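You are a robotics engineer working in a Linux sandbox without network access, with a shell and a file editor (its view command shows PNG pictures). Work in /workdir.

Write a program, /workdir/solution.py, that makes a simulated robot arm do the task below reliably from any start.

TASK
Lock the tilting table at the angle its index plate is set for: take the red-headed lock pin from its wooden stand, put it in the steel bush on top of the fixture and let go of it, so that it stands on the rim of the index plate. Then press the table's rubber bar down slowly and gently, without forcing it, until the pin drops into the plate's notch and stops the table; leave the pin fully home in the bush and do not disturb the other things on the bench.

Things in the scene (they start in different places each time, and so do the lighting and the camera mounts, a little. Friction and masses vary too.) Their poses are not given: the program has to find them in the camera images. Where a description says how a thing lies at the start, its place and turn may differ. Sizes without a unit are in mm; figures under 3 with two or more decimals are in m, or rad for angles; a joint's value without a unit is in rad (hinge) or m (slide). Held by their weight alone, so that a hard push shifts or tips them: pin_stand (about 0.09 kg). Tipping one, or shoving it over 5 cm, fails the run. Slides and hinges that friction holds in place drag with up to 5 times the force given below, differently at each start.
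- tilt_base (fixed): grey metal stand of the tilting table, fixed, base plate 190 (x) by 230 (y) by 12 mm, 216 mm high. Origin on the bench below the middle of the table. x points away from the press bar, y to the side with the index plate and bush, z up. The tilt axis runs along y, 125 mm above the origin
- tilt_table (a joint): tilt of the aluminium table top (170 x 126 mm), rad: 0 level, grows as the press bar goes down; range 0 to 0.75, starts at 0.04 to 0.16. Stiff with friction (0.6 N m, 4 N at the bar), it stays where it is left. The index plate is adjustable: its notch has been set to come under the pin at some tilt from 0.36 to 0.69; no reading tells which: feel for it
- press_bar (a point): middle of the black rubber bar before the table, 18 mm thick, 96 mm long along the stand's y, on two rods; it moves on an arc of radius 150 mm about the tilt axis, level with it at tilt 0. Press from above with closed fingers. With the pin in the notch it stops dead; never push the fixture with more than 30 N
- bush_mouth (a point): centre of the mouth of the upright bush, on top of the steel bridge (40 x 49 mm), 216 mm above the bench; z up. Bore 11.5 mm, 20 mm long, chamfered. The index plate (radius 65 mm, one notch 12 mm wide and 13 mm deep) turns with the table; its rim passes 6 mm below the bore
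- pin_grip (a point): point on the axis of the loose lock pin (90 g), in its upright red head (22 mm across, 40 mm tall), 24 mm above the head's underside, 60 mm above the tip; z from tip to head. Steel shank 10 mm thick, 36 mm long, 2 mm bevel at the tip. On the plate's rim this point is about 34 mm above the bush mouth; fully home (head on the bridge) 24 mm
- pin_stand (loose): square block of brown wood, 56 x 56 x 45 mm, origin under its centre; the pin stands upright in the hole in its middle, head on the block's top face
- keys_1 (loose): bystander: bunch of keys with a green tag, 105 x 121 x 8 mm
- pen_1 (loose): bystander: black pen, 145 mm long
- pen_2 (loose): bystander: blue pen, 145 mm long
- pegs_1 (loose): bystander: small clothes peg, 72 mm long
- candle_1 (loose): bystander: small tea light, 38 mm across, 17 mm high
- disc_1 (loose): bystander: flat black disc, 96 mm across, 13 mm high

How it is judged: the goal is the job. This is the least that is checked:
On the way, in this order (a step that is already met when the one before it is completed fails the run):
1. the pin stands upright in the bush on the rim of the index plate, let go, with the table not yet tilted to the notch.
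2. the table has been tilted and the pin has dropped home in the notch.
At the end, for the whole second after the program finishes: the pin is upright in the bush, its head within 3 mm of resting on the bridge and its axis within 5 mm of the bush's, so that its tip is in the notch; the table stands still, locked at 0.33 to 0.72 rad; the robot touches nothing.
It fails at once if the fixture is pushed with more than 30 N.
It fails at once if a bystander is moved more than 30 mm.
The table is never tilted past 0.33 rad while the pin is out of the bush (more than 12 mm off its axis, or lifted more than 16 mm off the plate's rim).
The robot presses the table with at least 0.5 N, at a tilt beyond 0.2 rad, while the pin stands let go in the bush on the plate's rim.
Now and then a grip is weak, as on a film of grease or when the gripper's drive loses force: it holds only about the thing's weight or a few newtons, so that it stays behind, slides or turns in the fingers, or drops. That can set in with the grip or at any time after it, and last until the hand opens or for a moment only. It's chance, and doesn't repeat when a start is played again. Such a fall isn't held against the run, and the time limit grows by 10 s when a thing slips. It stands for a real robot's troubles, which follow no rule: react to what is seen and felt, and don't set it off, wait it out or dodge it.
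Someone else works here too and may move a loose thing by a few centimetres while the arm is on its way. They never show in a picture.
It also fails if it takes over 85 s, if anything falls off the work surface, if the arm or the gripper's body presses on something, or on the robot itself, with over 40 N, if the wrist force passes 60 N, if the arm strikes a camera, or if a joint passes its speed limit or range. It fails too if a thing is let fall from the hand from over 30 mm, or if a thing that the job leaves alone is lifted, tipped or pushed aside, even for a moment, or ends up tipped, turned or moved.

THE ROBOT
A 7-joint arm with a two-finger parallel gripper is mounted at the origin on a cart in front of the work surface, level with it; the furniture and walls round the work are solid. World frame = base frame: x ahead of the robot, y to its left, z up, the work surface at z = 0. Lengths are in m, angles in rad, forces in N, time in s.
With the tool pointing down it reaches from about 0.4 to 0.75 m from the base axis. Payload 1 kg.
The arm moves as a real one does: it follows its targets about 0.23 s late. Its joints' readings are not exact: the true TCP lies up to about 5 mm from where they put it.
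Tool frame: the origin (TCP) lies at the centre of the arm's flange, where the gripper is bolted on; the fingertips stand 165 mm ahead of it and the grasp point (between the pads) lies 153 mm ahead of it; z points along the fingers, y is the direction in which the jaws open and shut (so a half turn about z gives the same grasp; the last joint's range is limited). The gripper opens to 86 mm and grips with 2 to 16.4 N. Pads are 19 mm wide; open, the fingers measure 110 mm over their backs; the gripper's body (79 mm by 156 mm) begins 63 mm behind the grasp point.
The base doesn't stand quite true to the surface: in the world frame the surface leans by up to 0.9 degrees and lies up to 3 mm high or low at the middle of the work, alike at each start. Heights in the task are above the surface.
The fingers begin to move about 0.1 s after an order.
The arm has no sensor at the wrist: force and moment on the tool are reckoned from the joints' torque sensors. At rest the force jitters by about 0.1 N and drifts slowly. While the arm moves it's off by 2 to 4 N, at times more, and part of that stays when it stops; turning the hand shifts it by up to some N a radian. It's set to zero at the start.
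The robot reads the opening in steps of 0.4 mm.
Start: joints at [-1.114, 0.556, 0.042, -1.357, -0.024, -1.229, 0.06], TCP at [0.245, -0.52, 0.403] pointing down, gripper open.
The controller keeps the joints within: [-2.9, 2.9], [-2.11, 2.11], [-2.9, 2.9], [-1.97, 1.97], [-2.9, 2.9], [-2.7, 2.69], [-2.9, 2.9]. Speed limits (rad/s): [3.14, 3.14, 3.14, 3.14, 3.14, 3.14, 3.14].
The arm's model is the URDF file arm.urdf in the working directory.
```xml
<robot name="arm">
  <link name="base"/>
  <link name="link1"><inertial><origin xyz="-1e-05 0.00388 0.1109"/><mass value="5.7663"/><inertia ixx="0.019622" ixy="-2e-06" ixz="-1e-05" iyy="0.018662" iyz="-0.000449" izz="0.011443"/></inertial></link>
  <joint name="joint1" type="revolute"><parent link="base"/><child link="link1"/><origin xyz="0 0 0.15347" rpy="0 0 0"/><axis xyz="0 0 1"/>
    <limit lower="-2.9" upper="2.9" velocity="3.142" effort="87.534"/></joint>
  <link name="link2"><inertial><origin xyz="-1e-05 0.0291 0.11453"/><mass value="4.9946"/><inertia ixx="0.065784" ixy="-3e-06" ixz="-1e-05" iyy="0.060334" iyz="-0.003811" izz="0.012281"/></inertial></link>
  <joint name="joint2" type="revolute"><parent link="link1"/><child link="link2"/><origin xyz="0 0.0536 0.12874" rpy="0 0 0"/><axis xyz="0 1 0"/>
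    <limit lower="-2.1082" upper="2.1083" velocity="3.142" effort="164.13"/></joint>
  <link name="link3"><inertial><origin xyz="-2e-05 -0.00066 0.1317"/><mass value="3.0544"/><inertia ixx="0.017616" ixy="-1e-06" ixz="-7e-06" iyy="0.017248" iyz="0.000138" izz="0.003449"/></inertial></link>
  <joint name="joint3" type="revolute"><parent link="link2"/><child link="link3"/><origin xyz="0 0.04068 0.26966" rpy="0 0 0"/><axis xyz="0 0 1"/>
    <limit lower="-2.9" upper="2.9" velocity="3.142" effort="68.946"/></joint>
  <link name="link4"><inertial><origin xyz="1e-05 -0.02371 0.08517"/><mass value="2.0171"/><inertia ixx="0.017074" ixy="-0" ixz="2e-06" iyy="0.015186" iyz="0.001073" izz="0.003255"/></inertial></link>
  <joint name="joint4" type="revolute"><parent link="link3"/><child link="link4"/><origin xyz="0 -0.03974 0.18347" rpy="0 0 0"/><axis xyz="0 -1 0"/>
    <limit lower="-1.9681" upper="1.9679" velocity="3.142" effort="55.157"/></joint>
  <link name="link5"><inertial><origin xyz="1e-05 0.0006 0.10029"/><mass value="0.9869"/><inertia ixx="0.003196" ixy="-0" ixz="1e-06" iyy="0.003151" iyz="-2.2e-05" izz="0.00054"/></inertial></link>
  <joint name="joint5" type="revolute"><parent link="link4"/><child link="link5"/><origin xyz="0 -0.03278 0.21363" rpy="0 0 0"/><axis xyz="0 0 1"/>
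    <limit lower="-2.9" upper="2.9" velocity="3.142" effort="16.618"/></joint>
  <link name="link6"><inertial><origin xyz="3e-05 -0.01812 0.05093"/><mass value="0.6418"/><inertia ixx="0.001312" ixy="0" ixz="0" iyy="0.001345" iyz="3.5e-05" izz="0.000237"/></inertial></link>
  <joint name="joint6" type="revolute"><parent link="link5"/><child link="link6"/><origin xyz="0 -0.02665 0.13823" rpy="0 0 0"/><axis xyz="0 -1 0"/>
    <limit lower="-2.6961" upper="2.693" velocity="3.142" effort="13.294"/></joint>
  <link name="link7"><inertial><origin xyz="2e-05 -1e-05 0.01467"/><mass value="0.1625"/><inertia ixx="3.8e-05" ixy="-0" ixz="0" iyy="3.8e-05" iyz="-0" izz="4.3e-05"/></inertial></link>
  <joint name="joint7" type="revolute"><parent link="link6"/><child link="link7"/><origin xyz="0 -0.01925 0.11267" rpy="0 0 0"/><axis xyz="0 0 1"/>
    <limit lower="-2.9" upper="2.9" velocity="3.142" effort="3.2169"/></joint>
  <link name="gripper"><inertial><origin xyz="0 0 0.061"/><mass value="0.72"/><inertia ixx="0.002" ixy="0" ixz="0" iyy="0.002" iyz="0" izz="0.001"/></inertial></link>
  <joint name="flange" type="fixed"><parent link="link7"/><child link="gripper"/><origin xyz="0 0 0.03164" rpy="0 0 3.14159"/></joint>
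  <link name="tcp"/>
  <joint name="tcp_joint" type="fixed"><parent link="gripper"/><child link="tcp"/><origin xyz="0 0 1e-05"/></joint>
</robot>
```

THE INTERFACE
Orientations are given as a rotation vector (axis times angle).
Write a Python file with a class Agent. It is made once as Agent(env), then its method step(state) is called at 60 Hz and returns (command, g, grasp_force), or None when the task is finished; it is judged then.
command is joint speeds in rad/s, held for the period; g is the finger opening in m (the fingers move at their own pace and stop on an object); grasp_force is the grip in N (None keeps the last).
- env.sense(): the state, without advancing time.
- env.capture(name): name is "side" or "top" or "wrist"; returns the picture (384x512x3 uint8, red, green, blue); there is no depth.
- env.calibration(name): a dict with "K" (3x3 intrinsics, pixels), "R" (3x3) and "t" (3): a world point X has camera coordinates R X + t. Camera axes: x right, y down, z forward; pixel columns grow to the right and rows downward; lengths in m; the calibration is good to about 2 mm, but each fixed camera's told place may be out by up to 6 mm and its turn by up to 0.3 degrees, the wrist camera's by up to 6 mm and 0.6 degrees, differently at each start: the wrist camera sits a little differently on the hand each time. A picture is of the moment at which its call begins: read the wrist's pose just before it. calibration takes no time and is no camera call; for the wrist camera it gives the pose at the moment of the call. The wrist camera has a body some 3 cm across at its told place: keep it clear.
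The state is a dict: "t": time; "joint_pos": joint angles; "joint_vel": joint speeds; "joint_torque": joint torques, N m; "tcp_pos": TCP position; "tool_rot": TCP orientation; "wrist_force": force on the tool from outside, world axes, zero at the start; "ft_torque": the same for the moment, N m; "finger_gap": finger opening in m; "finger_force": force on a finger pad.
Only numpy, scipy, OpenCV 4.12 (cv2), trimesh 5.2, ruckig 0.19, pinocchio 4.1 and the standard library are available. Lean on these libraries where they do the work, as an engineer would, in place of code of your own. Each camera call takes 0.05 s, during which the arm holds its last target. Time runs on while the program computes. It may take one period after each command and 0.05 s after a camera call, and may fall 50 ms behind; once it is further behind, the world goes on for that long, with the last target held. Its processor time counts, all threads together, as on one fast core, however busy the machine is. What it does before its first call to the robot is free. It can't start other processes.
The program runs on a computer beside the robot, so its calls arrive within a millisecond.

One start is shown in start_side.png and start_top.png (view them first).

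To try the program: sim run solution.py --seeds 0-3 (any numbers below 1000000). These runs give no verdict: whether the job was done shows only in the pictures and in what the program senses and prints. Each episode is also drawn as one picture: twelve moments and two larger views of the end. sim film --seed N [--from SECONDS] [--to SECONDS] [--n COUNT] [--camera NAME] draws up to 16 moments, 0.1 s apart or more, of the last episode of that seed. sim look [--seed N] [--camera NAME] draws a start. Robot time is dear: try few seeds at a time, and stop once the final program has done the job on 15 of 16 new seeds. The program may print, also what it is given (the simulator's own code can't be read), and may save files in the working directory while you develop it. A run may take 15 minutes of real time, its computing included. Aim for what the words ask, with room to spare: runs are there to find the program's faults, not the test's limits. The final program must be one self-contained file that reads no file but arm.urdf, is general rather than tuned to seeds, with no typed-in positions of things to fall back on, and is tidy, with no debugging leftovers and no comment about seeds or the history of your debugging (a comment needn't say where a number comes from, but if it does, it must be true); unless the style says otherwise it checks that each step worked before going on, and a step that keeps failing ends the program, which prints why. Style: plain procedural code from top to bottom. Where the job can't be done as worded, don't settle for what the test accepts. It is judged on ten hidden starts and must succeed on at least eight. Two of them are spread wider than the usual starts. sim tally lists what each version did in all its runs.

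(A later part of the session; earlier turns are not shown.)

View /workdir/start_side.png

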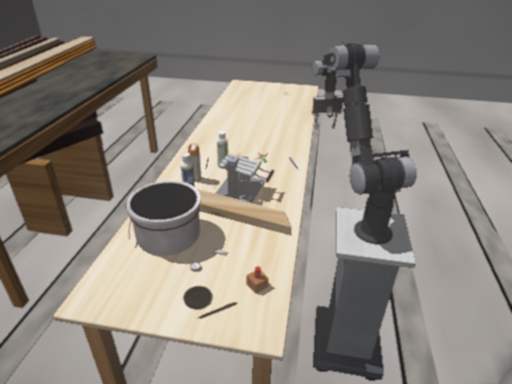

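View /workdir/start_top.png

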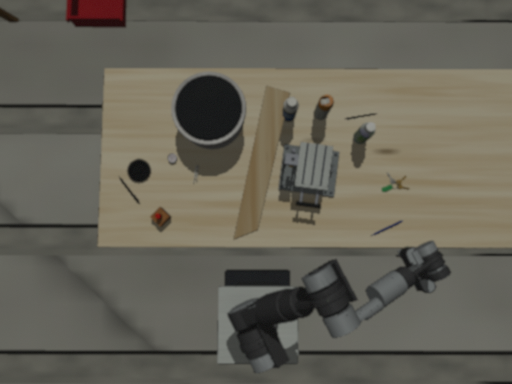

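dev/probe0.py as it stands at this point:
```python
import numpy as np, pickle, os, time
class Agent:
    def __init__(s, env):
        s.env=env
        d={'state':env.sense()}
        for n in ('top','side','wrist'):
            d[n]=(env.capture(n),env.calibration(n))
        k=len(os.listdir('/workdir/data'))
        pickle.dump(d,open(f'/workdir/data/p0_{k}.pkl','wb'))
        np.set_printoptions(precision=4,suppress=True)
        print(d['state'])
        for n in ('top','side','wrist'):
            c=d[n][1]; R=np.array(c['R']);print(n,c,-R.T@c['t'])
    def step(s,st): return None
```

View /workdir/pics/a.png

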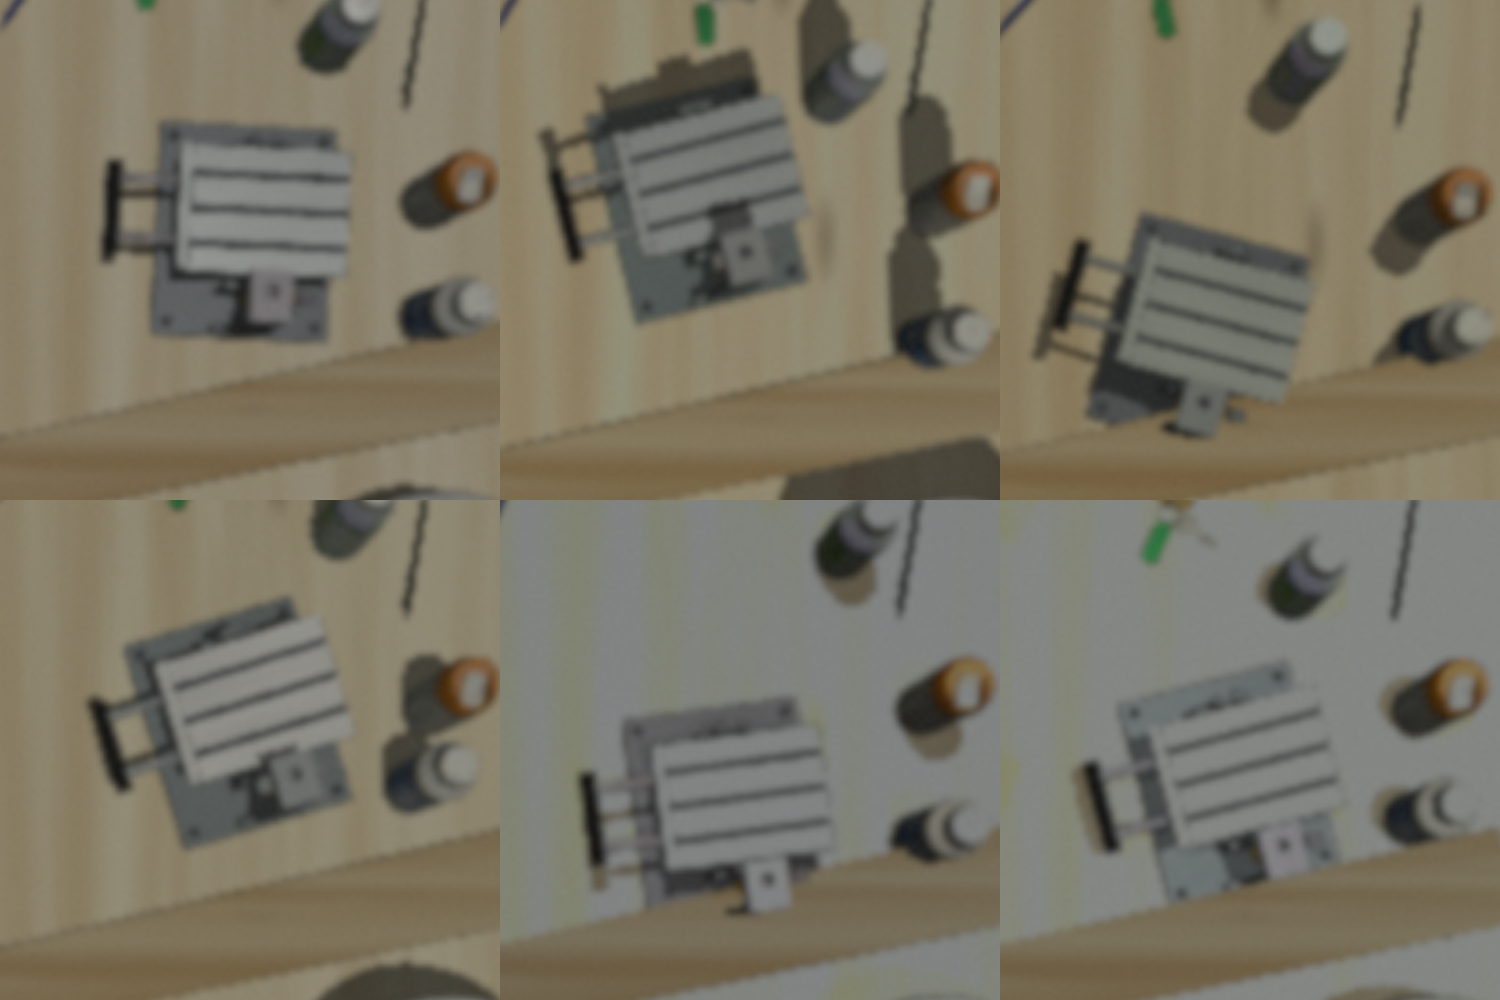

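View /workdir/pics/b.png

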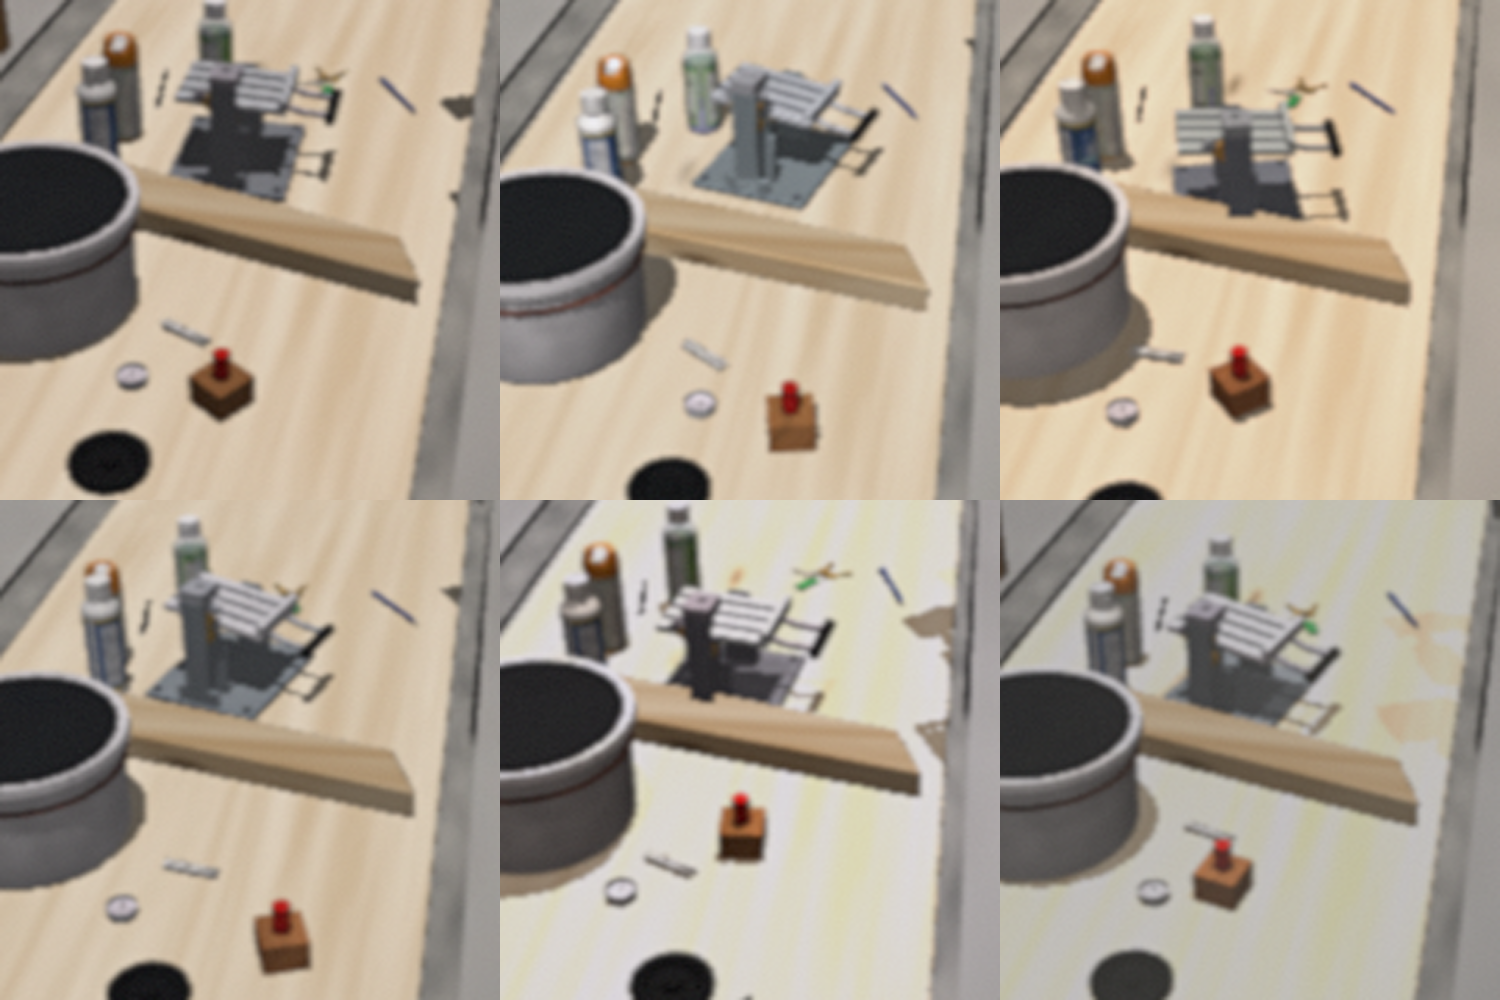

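```bash
cd /workdir; cat > dev/base.py <<'E'
import os, pickle
import cv2, numpy as np, pinocchio as pin
from scipy.spatial.transform import Rotation as Rot
np.set_printoptions(precision=4,suppress=True,linewidth=200)
cv2.setNumThreads(1)
DT=1/60
MODEL=pin.buildModelFromUrdf('/workdir/arm.urdf'); DATA=MODEL.createData(); TCP=MODEL.getFrameId('tcp')
QMAX=np.array([2.9,2.11,2.9,1.97,2.9,2.69,2.9])-0.04
def fk(q):
    pin.framesForwardKinematics(MODEL,DATA,q); m=DATA.oMf[TCP]; return m.translation.copy(),m.rotation.copy()
def ik(q,p,R,n=4):
    q=q.copy()
    for _ in range(n):
        p0,R0=fk(q); e=np.r_[p-p0,pin.log3(R@R0.T)]
        J=pin.computeFrameJacobian(MODEL,DATA,q,TCP,pin.LOCAL_WORLD_ALIGNED)
        J[:,2]=0
        q=np.clip(q+J.T@np.linalg.solve(J@J.T+1e-5*np.eye(6),e),-QMAX,QMAX)
    return q
def down(yaw,lean=0):
    return Rot.from_euler('z',yaw).as_matrix()@Rot.from_euler('y',-lean).as_matrix()@np.diag([1.,-1,-1])
def rectify(img,cal,z,x0,x1,y0,y1,res):
    K,R,t=cal['K'],cal['R'],cal['t']
    A=np.array([[res,0,x0],[0,res,y0],[0,0,1]])
    H=K@np.column_stack([R[:,0],R[:,1],R[:,2]*z+t])@A
    return cv2.warpPerspective(img,H,(int((x1-x0)/res),int((y1-y0)/res)),flags=cv2.INTER_LINEAR|cv2.WARP_INVERSE_MAP)
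def onplane(cal,uv,z):
    c=-cal['R'].T@cal['t']; d=cal['R'].T@np.linalg.solve(cal['K'],[uv[0],uv[1],1]); return c+d*(z-c[2])/d[2]
def find_fixture(img,cal):
    res=0.004;x0,y0=0.2,-0.75
    g=np.log(rectify(img,cal,0.14,x0,1.1,y0,0.75,res).astype(np.float32).mean(2)+10)
    b=cv2.morphologyEx(g,cv2.MORPH_BLACKHAT,np.ones((8,8)))
    b=np.minimum(b,0.5)
    Y,X=np.mgrid[-45:46,-45:46]*res
    best=(-1,)
    for yaw in np.radians(np.arange(-90,91,3)):
        u=X*np.cos(yaw)+Y*np.sin(yaw);v=-X*np.sin(yaw)+Y*np.cos(yaw)
        t=sum(np.exp(-((v-k)/0.005)**2) for k in(-.035,0,.035))*(u>-.072)*(u<.083)+(abs(u+.150)<.009)*(abs(v)<.048)
        m=((abs(u)<.08)&(abs(v)<.055))|((abs(u+.15)<.025)&(abs(v)<.06))
        t=((t-t[m].mean())*m).astype(np.float32);t/=np.linalg.norm(t)
        s=cv2.matchTemplate(b,t,cv2.TM_CCORR)
        _,mx,_,l=cv2.minMaxLoc(s)
        if mx>best[0]: best=(mx,x0+(l[0]+45)*res,y0+(l[1]+45)*res,yaw)
    return best
def find_pin(img,cal):
    f=img.astype(np.float32)
    r=(f[...,0]-np.maximum(f[...,1],f[...,2])*2.2)
    r=cv2.GaussianBlur(r,(0,0),1)
    ok=np.zeros(r.shape,np.uint8)
    pts=np.array([cal['K']@(cal['R']@[x,y,0]+cal['t']) for x,y in((.3,-.7),(.95,-.7),(.95,.7),(.3,.7))])
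    cv2.fillPoly(ok,[np.int32(pts[:,:2]/pts[:,2:])],1)
    _,mx,_,l=cv2.minMaxLoc(r,ok)
    return mx,onplane(cal,l,0.08)
class W: pass
w=W()
def tick(q):
    v=(q-w.q)/DT; w.q=q.copy()
    w.s=yield (v,w.g,w.f)
    s=w.s
    w.log.append(np.r_[s['t'],w.q,s['joint_pos'],s['tcp_pos'],s['tool_rot'],s['wrist_force'],s['ft_torque'],s['finger_gap'],s['finger_force'],s['joint_torque']])
def wait(T):
    for _ in range(int(T/DT)): yield from tick(w.q)
def move(p,R,T):
    p0,R0=fk(w.q); r=pin.log3(R@R0.T); n=int(T/DT)
    for i in range(1,n+1):
        s=i/n; s=s**3*(10-15*s+6*s*s)
        yield from tick(ik(w.q,p0+s*(p-p0),pin.exp3(s*r)@R0))
def snap(tag,name='wrist'):
    s=w.env.sense();c=w.env.calibration(name);im=w.env.capture(name)
    w.pics.append((tag,name,s,c,im)); return im,c
class Agent:
    def __init__(s,env):
        w.env=env;w.s=env.sense();w.q=np.array(w.s['joint_pos']);w.g=0.086;w.f=16;w.log=[];w.pics=[]
        s.gen=run();s.first=True
    def step(s,st):
        try:
            if s.first: s.first=False; return next(s.gen)
            return s.gen.send(st)
        except StopIteration:
            k=len([f for f in os.listdir('/workdir/data') if f.startswith(TAG)])
            pickle.dump((np.array(w.log),w.pics),open(f'/workdir/data/{TAG}_{k}.pkl','wb'));return None
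E
cat > dev/t1.py <<'E'
exec(open('dev/base.py').read())
import time
for k in range(6):
    d=pickle.load(open(f'data/p0_{k}.pkl','rb'));t=time.time()
    print(np.array(find_fixture(*d['top'])),find_pin(*d['top']),time.time()-t)
print(fk(d['state']['joint_pos']),d['state']['tcp_pos'])
E
python3 dev/t1.py
cat dev/base.py > dev/e1.py; cat >> dev/e1.py <<'E'
TAG='e1'
def run():
    im,c=snap('top','top'); snap('side','side')
    _,x,y,yaw=find_fixture(im,c); _,P=find_pin(im,c)
    ex=np.array([np.cos(yaw),np.sin(yaw),0]);ey=np.array([-np.sin(yaw),np.cos(yaw),0]);O=np.array([x,y,0]);Z=np.array([0,0,1.])
    yield from wait(0.2)
    yield from move(O-0.12*ex+0.46*Z,down(yaw),2.5); yield from wait(1); snap('over')
    yield from move(O-0.15*ex+0.33*Z,down(yaw),1.5); yield from wait(1); snap('bar')
    yield from move(O-0.15*ex+0.43*Z,down(yaw),1.)
    B=O+0.08*ey
    yield from move(B+0.43*Z,down(yaw),1.5); yield from wait(1); snap('bush0')
    for a in(1.5,0.2,-1.5):
        yield from move(B+0.43*Z,down(yaw+a),1.6); yield from wait(1); snap('bush')
    yield from move(B+0.43*Z,down(yaw),1.6)
    P[2]=0
    yield from move(P+0.43*Z,down(0.6),2.5)
    yield from move(P+0.33*Z,down(0.6),1); yield from wait(1); snap('pin')
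    yield from move(P+0.27*Z,down(0.6),1); yield from wait(1); snap('pin')
    w.g=0; yield from wait(1.5); snap('closed')
E
sim run dev/e1.py --seeds 1-1;sim run dev/e1.py --seeds 4-4
```

```text
[ 5.1199  0.664  -0.238   0.0524] (42.671566009521484, array([0.5453, 0.3267, 0.08  ])) 0.0607602596282959
[ 4.955   0.612  -0.274  -0.2618] (36.843971252441406, array([0.4869, 0.3559, 0.08  ])) 0.053231000900268555
[ 4.6386  0.616  -0.13    0.2618] (60.104312896728516, array([0.5255, 0.3174, 0.08  ])) 0.05359482765197754
[ 5.3921  0.652  -0.25   -0.3142] (47.2374153137207, array([0.4717, 0.3798, 0.08  ])) 0.0525515079498291
[ 4.8691  0.64   -0.154  -0.1571] (34.368141174316406, array([0.5556, 0.2203, 0.08  ])) 0.05144214630126953
[ 4.9486  0.644  -0.182  -0.2618] (34.399078369140625, array([0.5584, 0.2798, 0.08  ])) 0.05259585380554199
(array([ 0.2453, -0.5187,  0.3937]), array([[ 0.4267, -0.9044, -0.0066],
       [-0.9042, -0.4267,  0.0199],
       [-0.0208, -0.0025, -0.9998]])) [ 0.2453 -0.5187  0.3937]
seed 1: ran (28.95 s)
  peaks (forces smoothed over 0.04 s; joint_speed as a share of its limit): {'wrist_N': 1.8, 'joint_speed': 0.61}
seed 1 drawn, picture: /workdir/pics/film_7_1.png
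1 run
seed 4: ran (28.95 s)
  peaks (forces smoothed over 0.04 s; joint_speed as a share of its limit): {'wrist_N': 1.79, 'joint_speed': 0.61}
seed 4 drawn, picture: /workdir/pics/film_8_4.png
1 run
```

```bash
cd /workdir; cat > dev/show.py <<'E'
import sys,pickle,cv2,numpy as np
L,P=pickle.load(open(sys.argv[1],'rb'))
ims=[]
for tag,name,s,c,im in P:
    if name!='wrist' and len(sys.argv)<4: continue
    im=im.copy();cv2.putText(im,f"{tag} {s['t']:.1f}",(5,15),0,0.5,(255,0,255),1);ims.append(im)
while len(ims)%3: ims.append(ims[0]*0)
cv2.imwrite(sys.argv[2],np.vstack([np.hstack(ims[i:i+3]) for i in range(0,len(ims),3)])[:,:,::-1])
E
python3 dev/show.py data/e1_0.pkl pics/a.png; python3 dev/show.py data/e1_1.pkl pics/b.png
cat > dev/plot.py <<'E'
import numpy as np,cv2
def plot(fn,panels,W=1400,H=220):
    out=[]
    for name,t,Y in panels:
        Y=np.asarray(Y).reshape(len(t),-1);im=np.full((H,W,3),255,np.uint8)
        lo,hi=np.nanmin(Y),np.nanmax(Y);hi+=1e-9
        for k in range(5):
            v=lo+(hi-lo)*k/4;y=int(H-15-(H-30)*k/4);cv2.line(im,(60,y),(W,y),(225,)*3);cv2.putText(im,f'{v:.4g}',(0,y+4),0,.4,(0,0,0))
        for k in range(11):
            v=t[0]+(t[-1]-t[0])*k/10;x=int(60+(W-90)*k/10);cv2.line(im,(x,15),(x,H-15),(225,)*3);cv2.putText(im,f'{v:.4g}',(x-10,H-2),0,.4,(0,0,0))
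        for j in range(Y.shape[1]):
            p=np.c_[60+(W-90)*(t-t[0])/(t[-1]-t[0]),H-15-(H-30)*(Y[:,j]-lo)/(hi-lo)]
            cv2.polylines(im,[np.int32(p)],False,[(0,0,255),(0,160,0),(255,0,0),(0,0,0),(200,0,200),(200,200,0),(0,160,255)][j%7])
        cv2.putText(im,name,(70,12),0,.5,(0,0,0));out.append(im)
    cv2.imwrite(fn,np.vstack(out))
E
cat > dev/t2.py <<'E'
exec(open('dev/base.py').read());exec(open('dev/plot.py').read())
L,P=pickle.load(open('data/e1_0.pkl','rb'))
t=L[:,0];qc=L[:,1:8];q=L[:,8:15]
pc=np.array([fk(x)[0] for x in qc])
plot('pics/c.png',[('q',t,q),('dq',t,np.clip(q-qc,-.02,.02)),('dp',t,np.clip(L[:,15:18]-pc,-.01,.01)),('F',t,L[:,21:24]),('M',t,L[:,24:27]),('gap',t,L[:,27])])
for tag,n,s,c,im in P:
    i=np.searchsorted(t,s['t']);i=min(i,len(t)-1);print(tag,q[i]-qc[i],pin.computeGeneralizedGravity(MODEL,DATA,q[i]))
E
python3 dev/t2.py
```

View /workdir/pics/a.png

View /workdir/pics/b.png

View /workdir/pics/c.png

```text
top [-0.     -0.0018 -0.0005  0.0016 -0.0006  0.0003  0.    ] [  0.     -29.6721  -1.7688   9.3195  -0.6254  -0.0337   0.    ]
side [-0.     -0.0018 -0.0005  0.0016 -0.0006  0.0003  0.    ] [  0.     -29.6721  -1.7688   9.3195  -0.6254  -0.0337   0.    ]
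over [-0.0002 -0.0111 -0.002   0.0094 -0.0025  0.0001 -0.    ] [  0.     -24.5747  -1.2945   9.7323  -0.6606   0.0404  -0.    ]
bar [-0.0002 -0.0111 -0.0019  0.0095 -0.0024  0.0001 -0.    ] [ -0.     -25.5991  -1.515    8.2365  -0.5578   0.0405  -0.    ]
bush0 [-0.0002 -0.0111 -0.0016  0.0095 -0.0024  0.0001  0.    ] [  0.     -30.5192  -1.823    9.7912  -0.6646   0.0404  -0.    ]
bush [-0.0002 -0.011  -0.0016  0.0095 -0.0024  0.      0.    ] [  0.     -30.5196  -1.8231   9.791   -0.6646   0.0403  -0.    ]
bush [-0.0002 -0.011  -0.0016  0.0095 -0.0024  0.0001 -0.    ] [  0.     -30.5196  -1.8231   9.7912  -0.6647   0.0403  -0.    ]
bush [-0.0002 -0.011  -0.0016  0.0095 -0.0024  0.      0.    ] [ -0.     -30.5196  -1.8231   9.7911  -0.6647   0.0403   0.    ]
pin [ 0.0004 -0.0111 -0.0024  0.0095 -0.0025  0.0001  0.    ] [  0.     -33.2939  -2.1251   9.1379  -0.621    0.0404  -0.    ]
pin [-0.0002 -0.0111 -0.0022  0.0095 -0.0024  0.0001  0.    ] [  0.     -34.5581  -2.2854   8.5312  -0.5792   0.0404  -0.    ]
closed [-0.0003 -0.011  -0.0022  0.0095 -0.0025  0.0001  0.    ] [  0.     -34.5583  -2.2855   8.531   -0.5792   0.0403  -0.    ]
```

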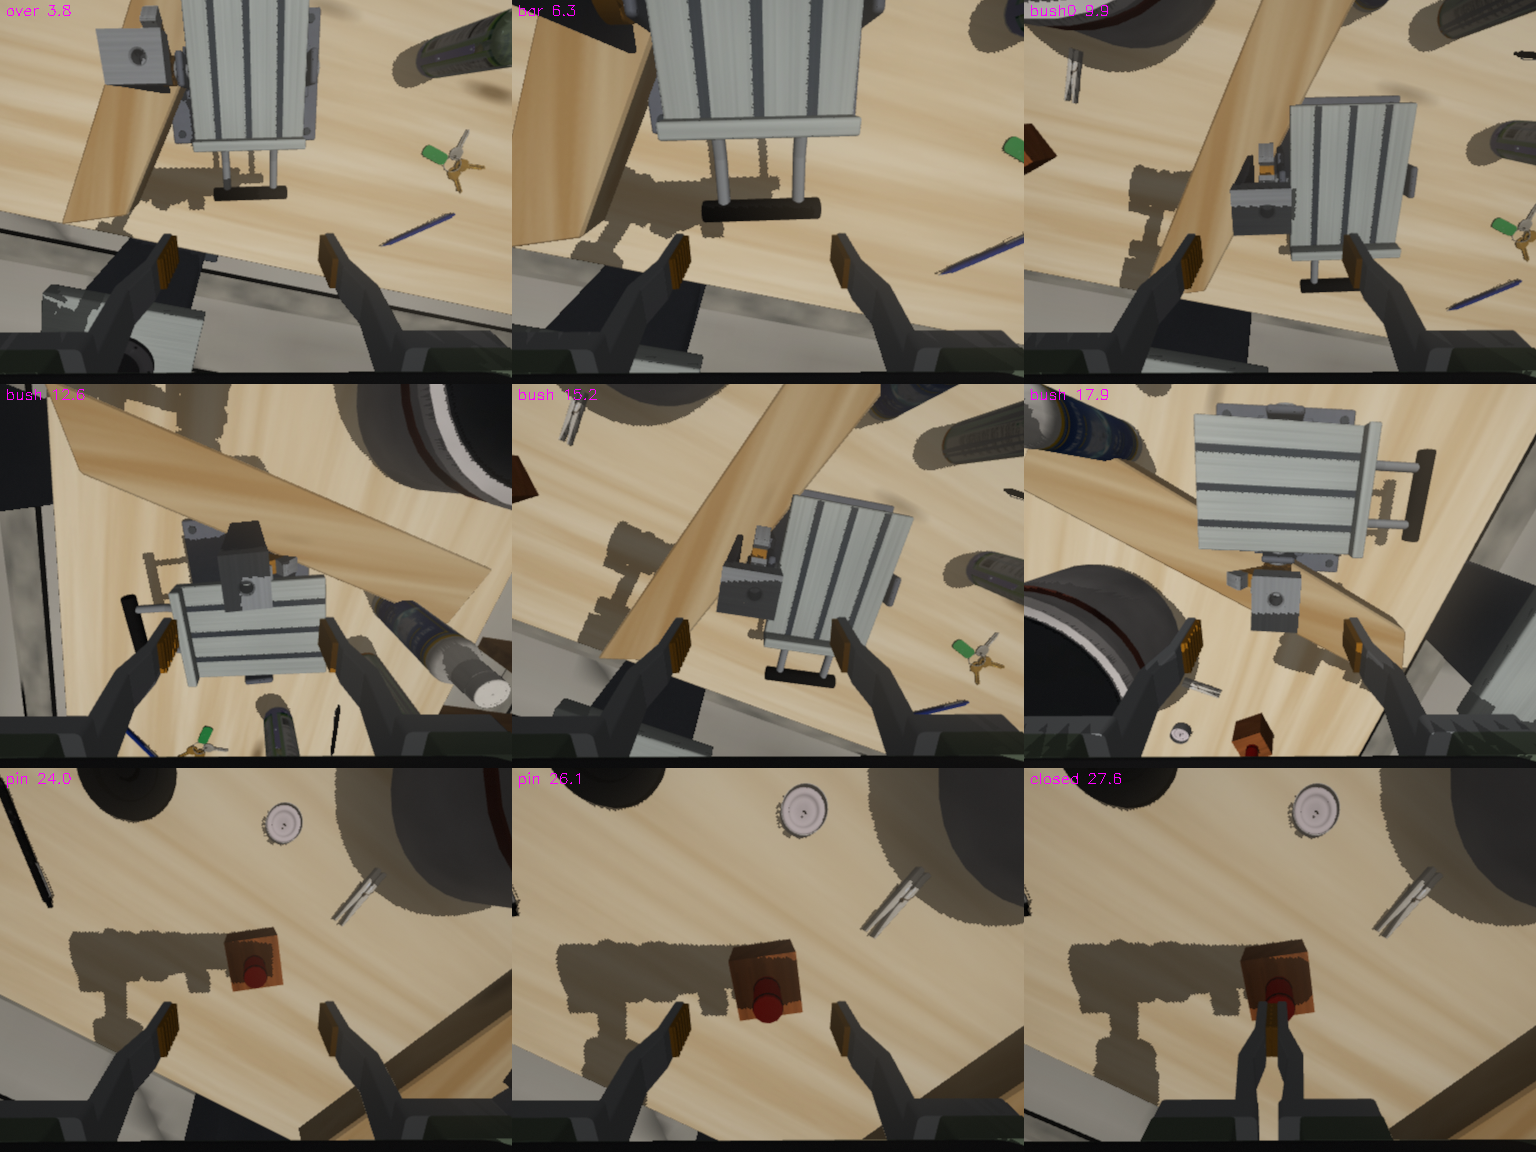

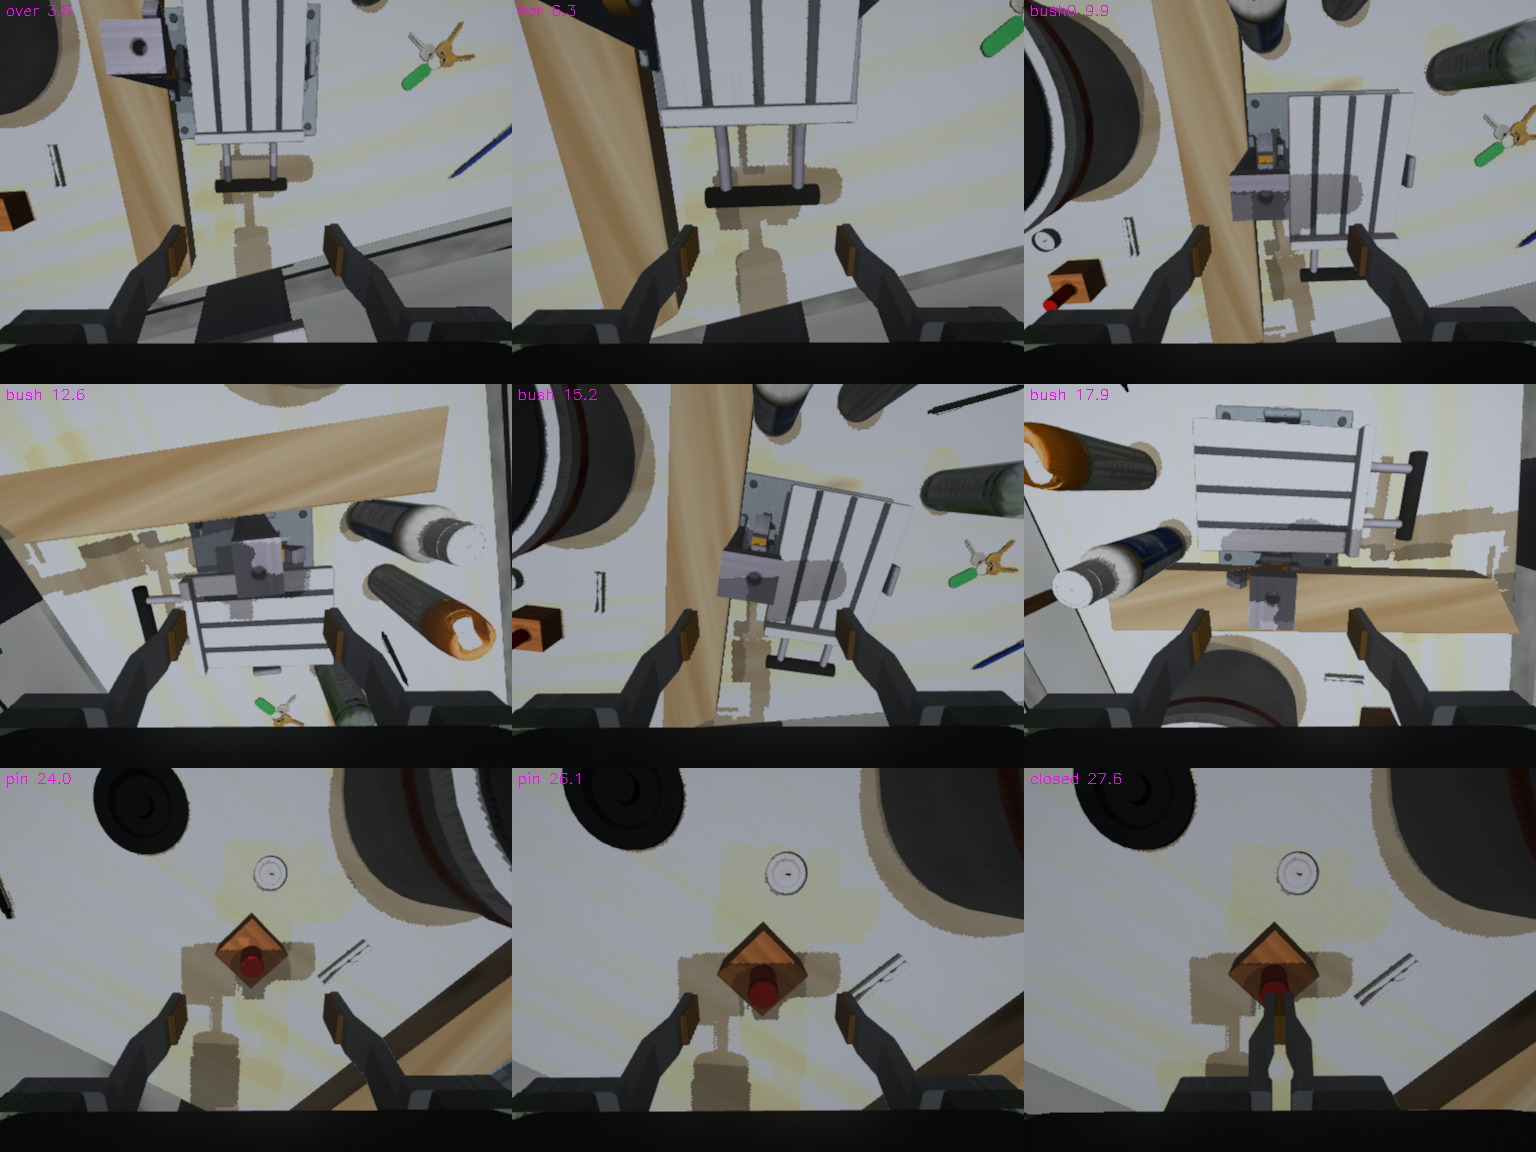

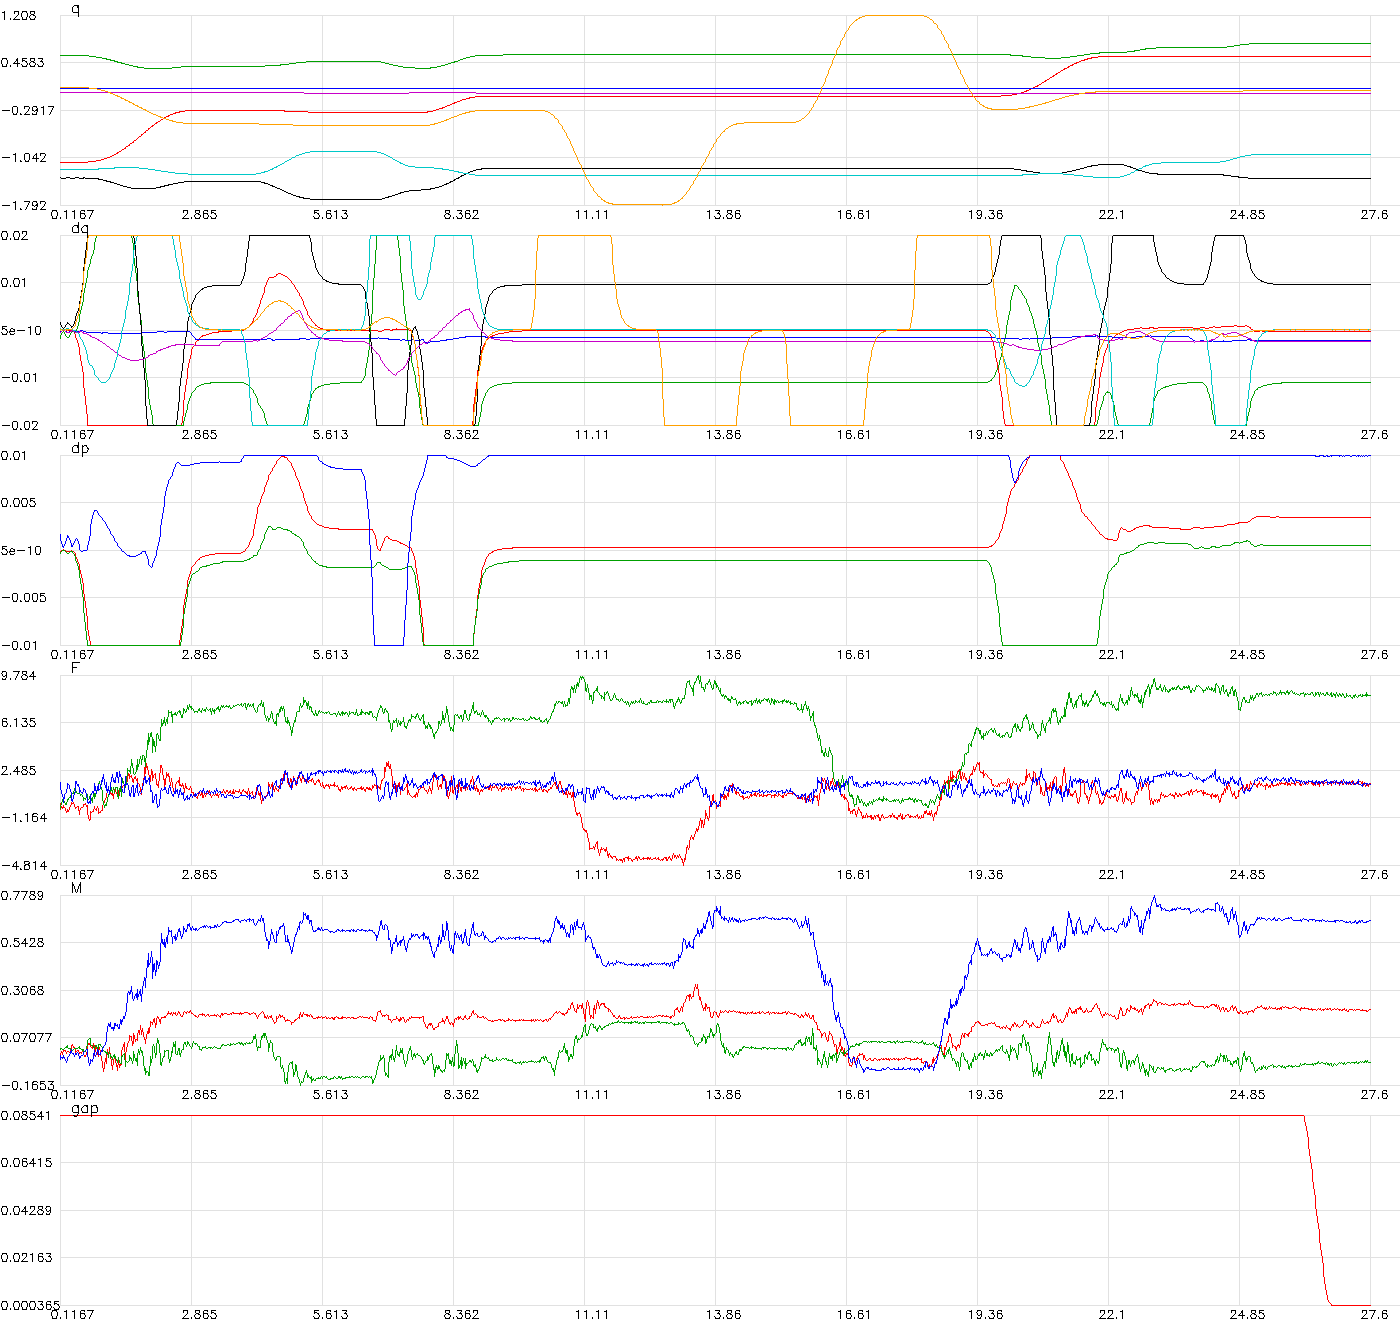

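```bash
cd /workdir; cat > dev/t3.py <<'E'
exec(open('dev/base.py').read())
rows=[]
for k in (0,1):
    L,P=pickle.load(open(f'data/e1_{k}.pkl','rb'))
    W=[p for p in P if p[1]=='wrist']
    def crop(i,u,v,h=50): 
        a=W[i][4][max(v-h,0):max(v-h,0)+2*h,u-h:u+h].astype(float); a=255*(a/255)**0.7
        return cv2.resize(np.uint8(a),(400,400),interpolation=cv2.INTER_NEAREST)
    rows.append(np.hstack([crop(0,140,55),crop(2,242,200),crop(5,252,210),crop(7,252,222)]))
    print(W[7][4][195:262:3,255])
cv2.imwrite('pics/a.png',np.vstack(rows)[:,:,::-1])
L,P=pickle.load(open(f'data/e1_0.pkl','rb'));W=[p for p in P if p[1]=='wrist']
cv2.imwrite('pics/b.png',np.hstack([cv2.resize(W[5][4][:260,150:430],None,fx=3,fy=3,interpolation=cv2.INTER_CUBIC),cv2.resize(W[1][4][:260,120:400],None,fx=3,fy=3,interpolation=cv2.INTER_CUBIC)])[:,:,::-1])
E
python3 dev/t3.py
```

View /workdir/pics/a.png

View /workdir/pics/b.png

```text
[[ 58  37  22]
 [ 58  36  23]
 [ 57  35  21]
 [ 56  35  21]
 [ 53  32  20]
 [ 36  16  12]
 [ 54  16  13]
 [ 54  16  12]
 [ 54  16  11]
 [ 53  15  10]
 [ 30  15  12]
 [ 63  16  11]
 [ 72  16  11]
 [ 73  16  12]
 [ 72  15  10]
 [ 72  16  11]
 [ 72  16  12]
 [ 72  15  12]
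 [ 72  15  11]
 [ 71  15  11]
 [152 125 100]
 [177 158 127]
 [178 159 128]]
[[105  64  36]
 [ 30  17  13]
 [ 41  15  11]
 [ 41  14  12]
 [ 42  15  12]
 [ 40  16  13]
 [ 44  15  13]
 [ 76  18  15]
 [ 75  17  13]
 [ 75  17  14]
 [ 75  18  16]
 [ 75  19  17]
 [ 74  19  16]
 [ 74  19  16]
 [ 73  19  16]
 [ 65  35  24]
 [ 74  61  47]
 [ 93  88  76]
 [ 93  88  77]
 [151 155 148]
 [152 156 146]
 [153 156 143]
 [152 156 139]]
```

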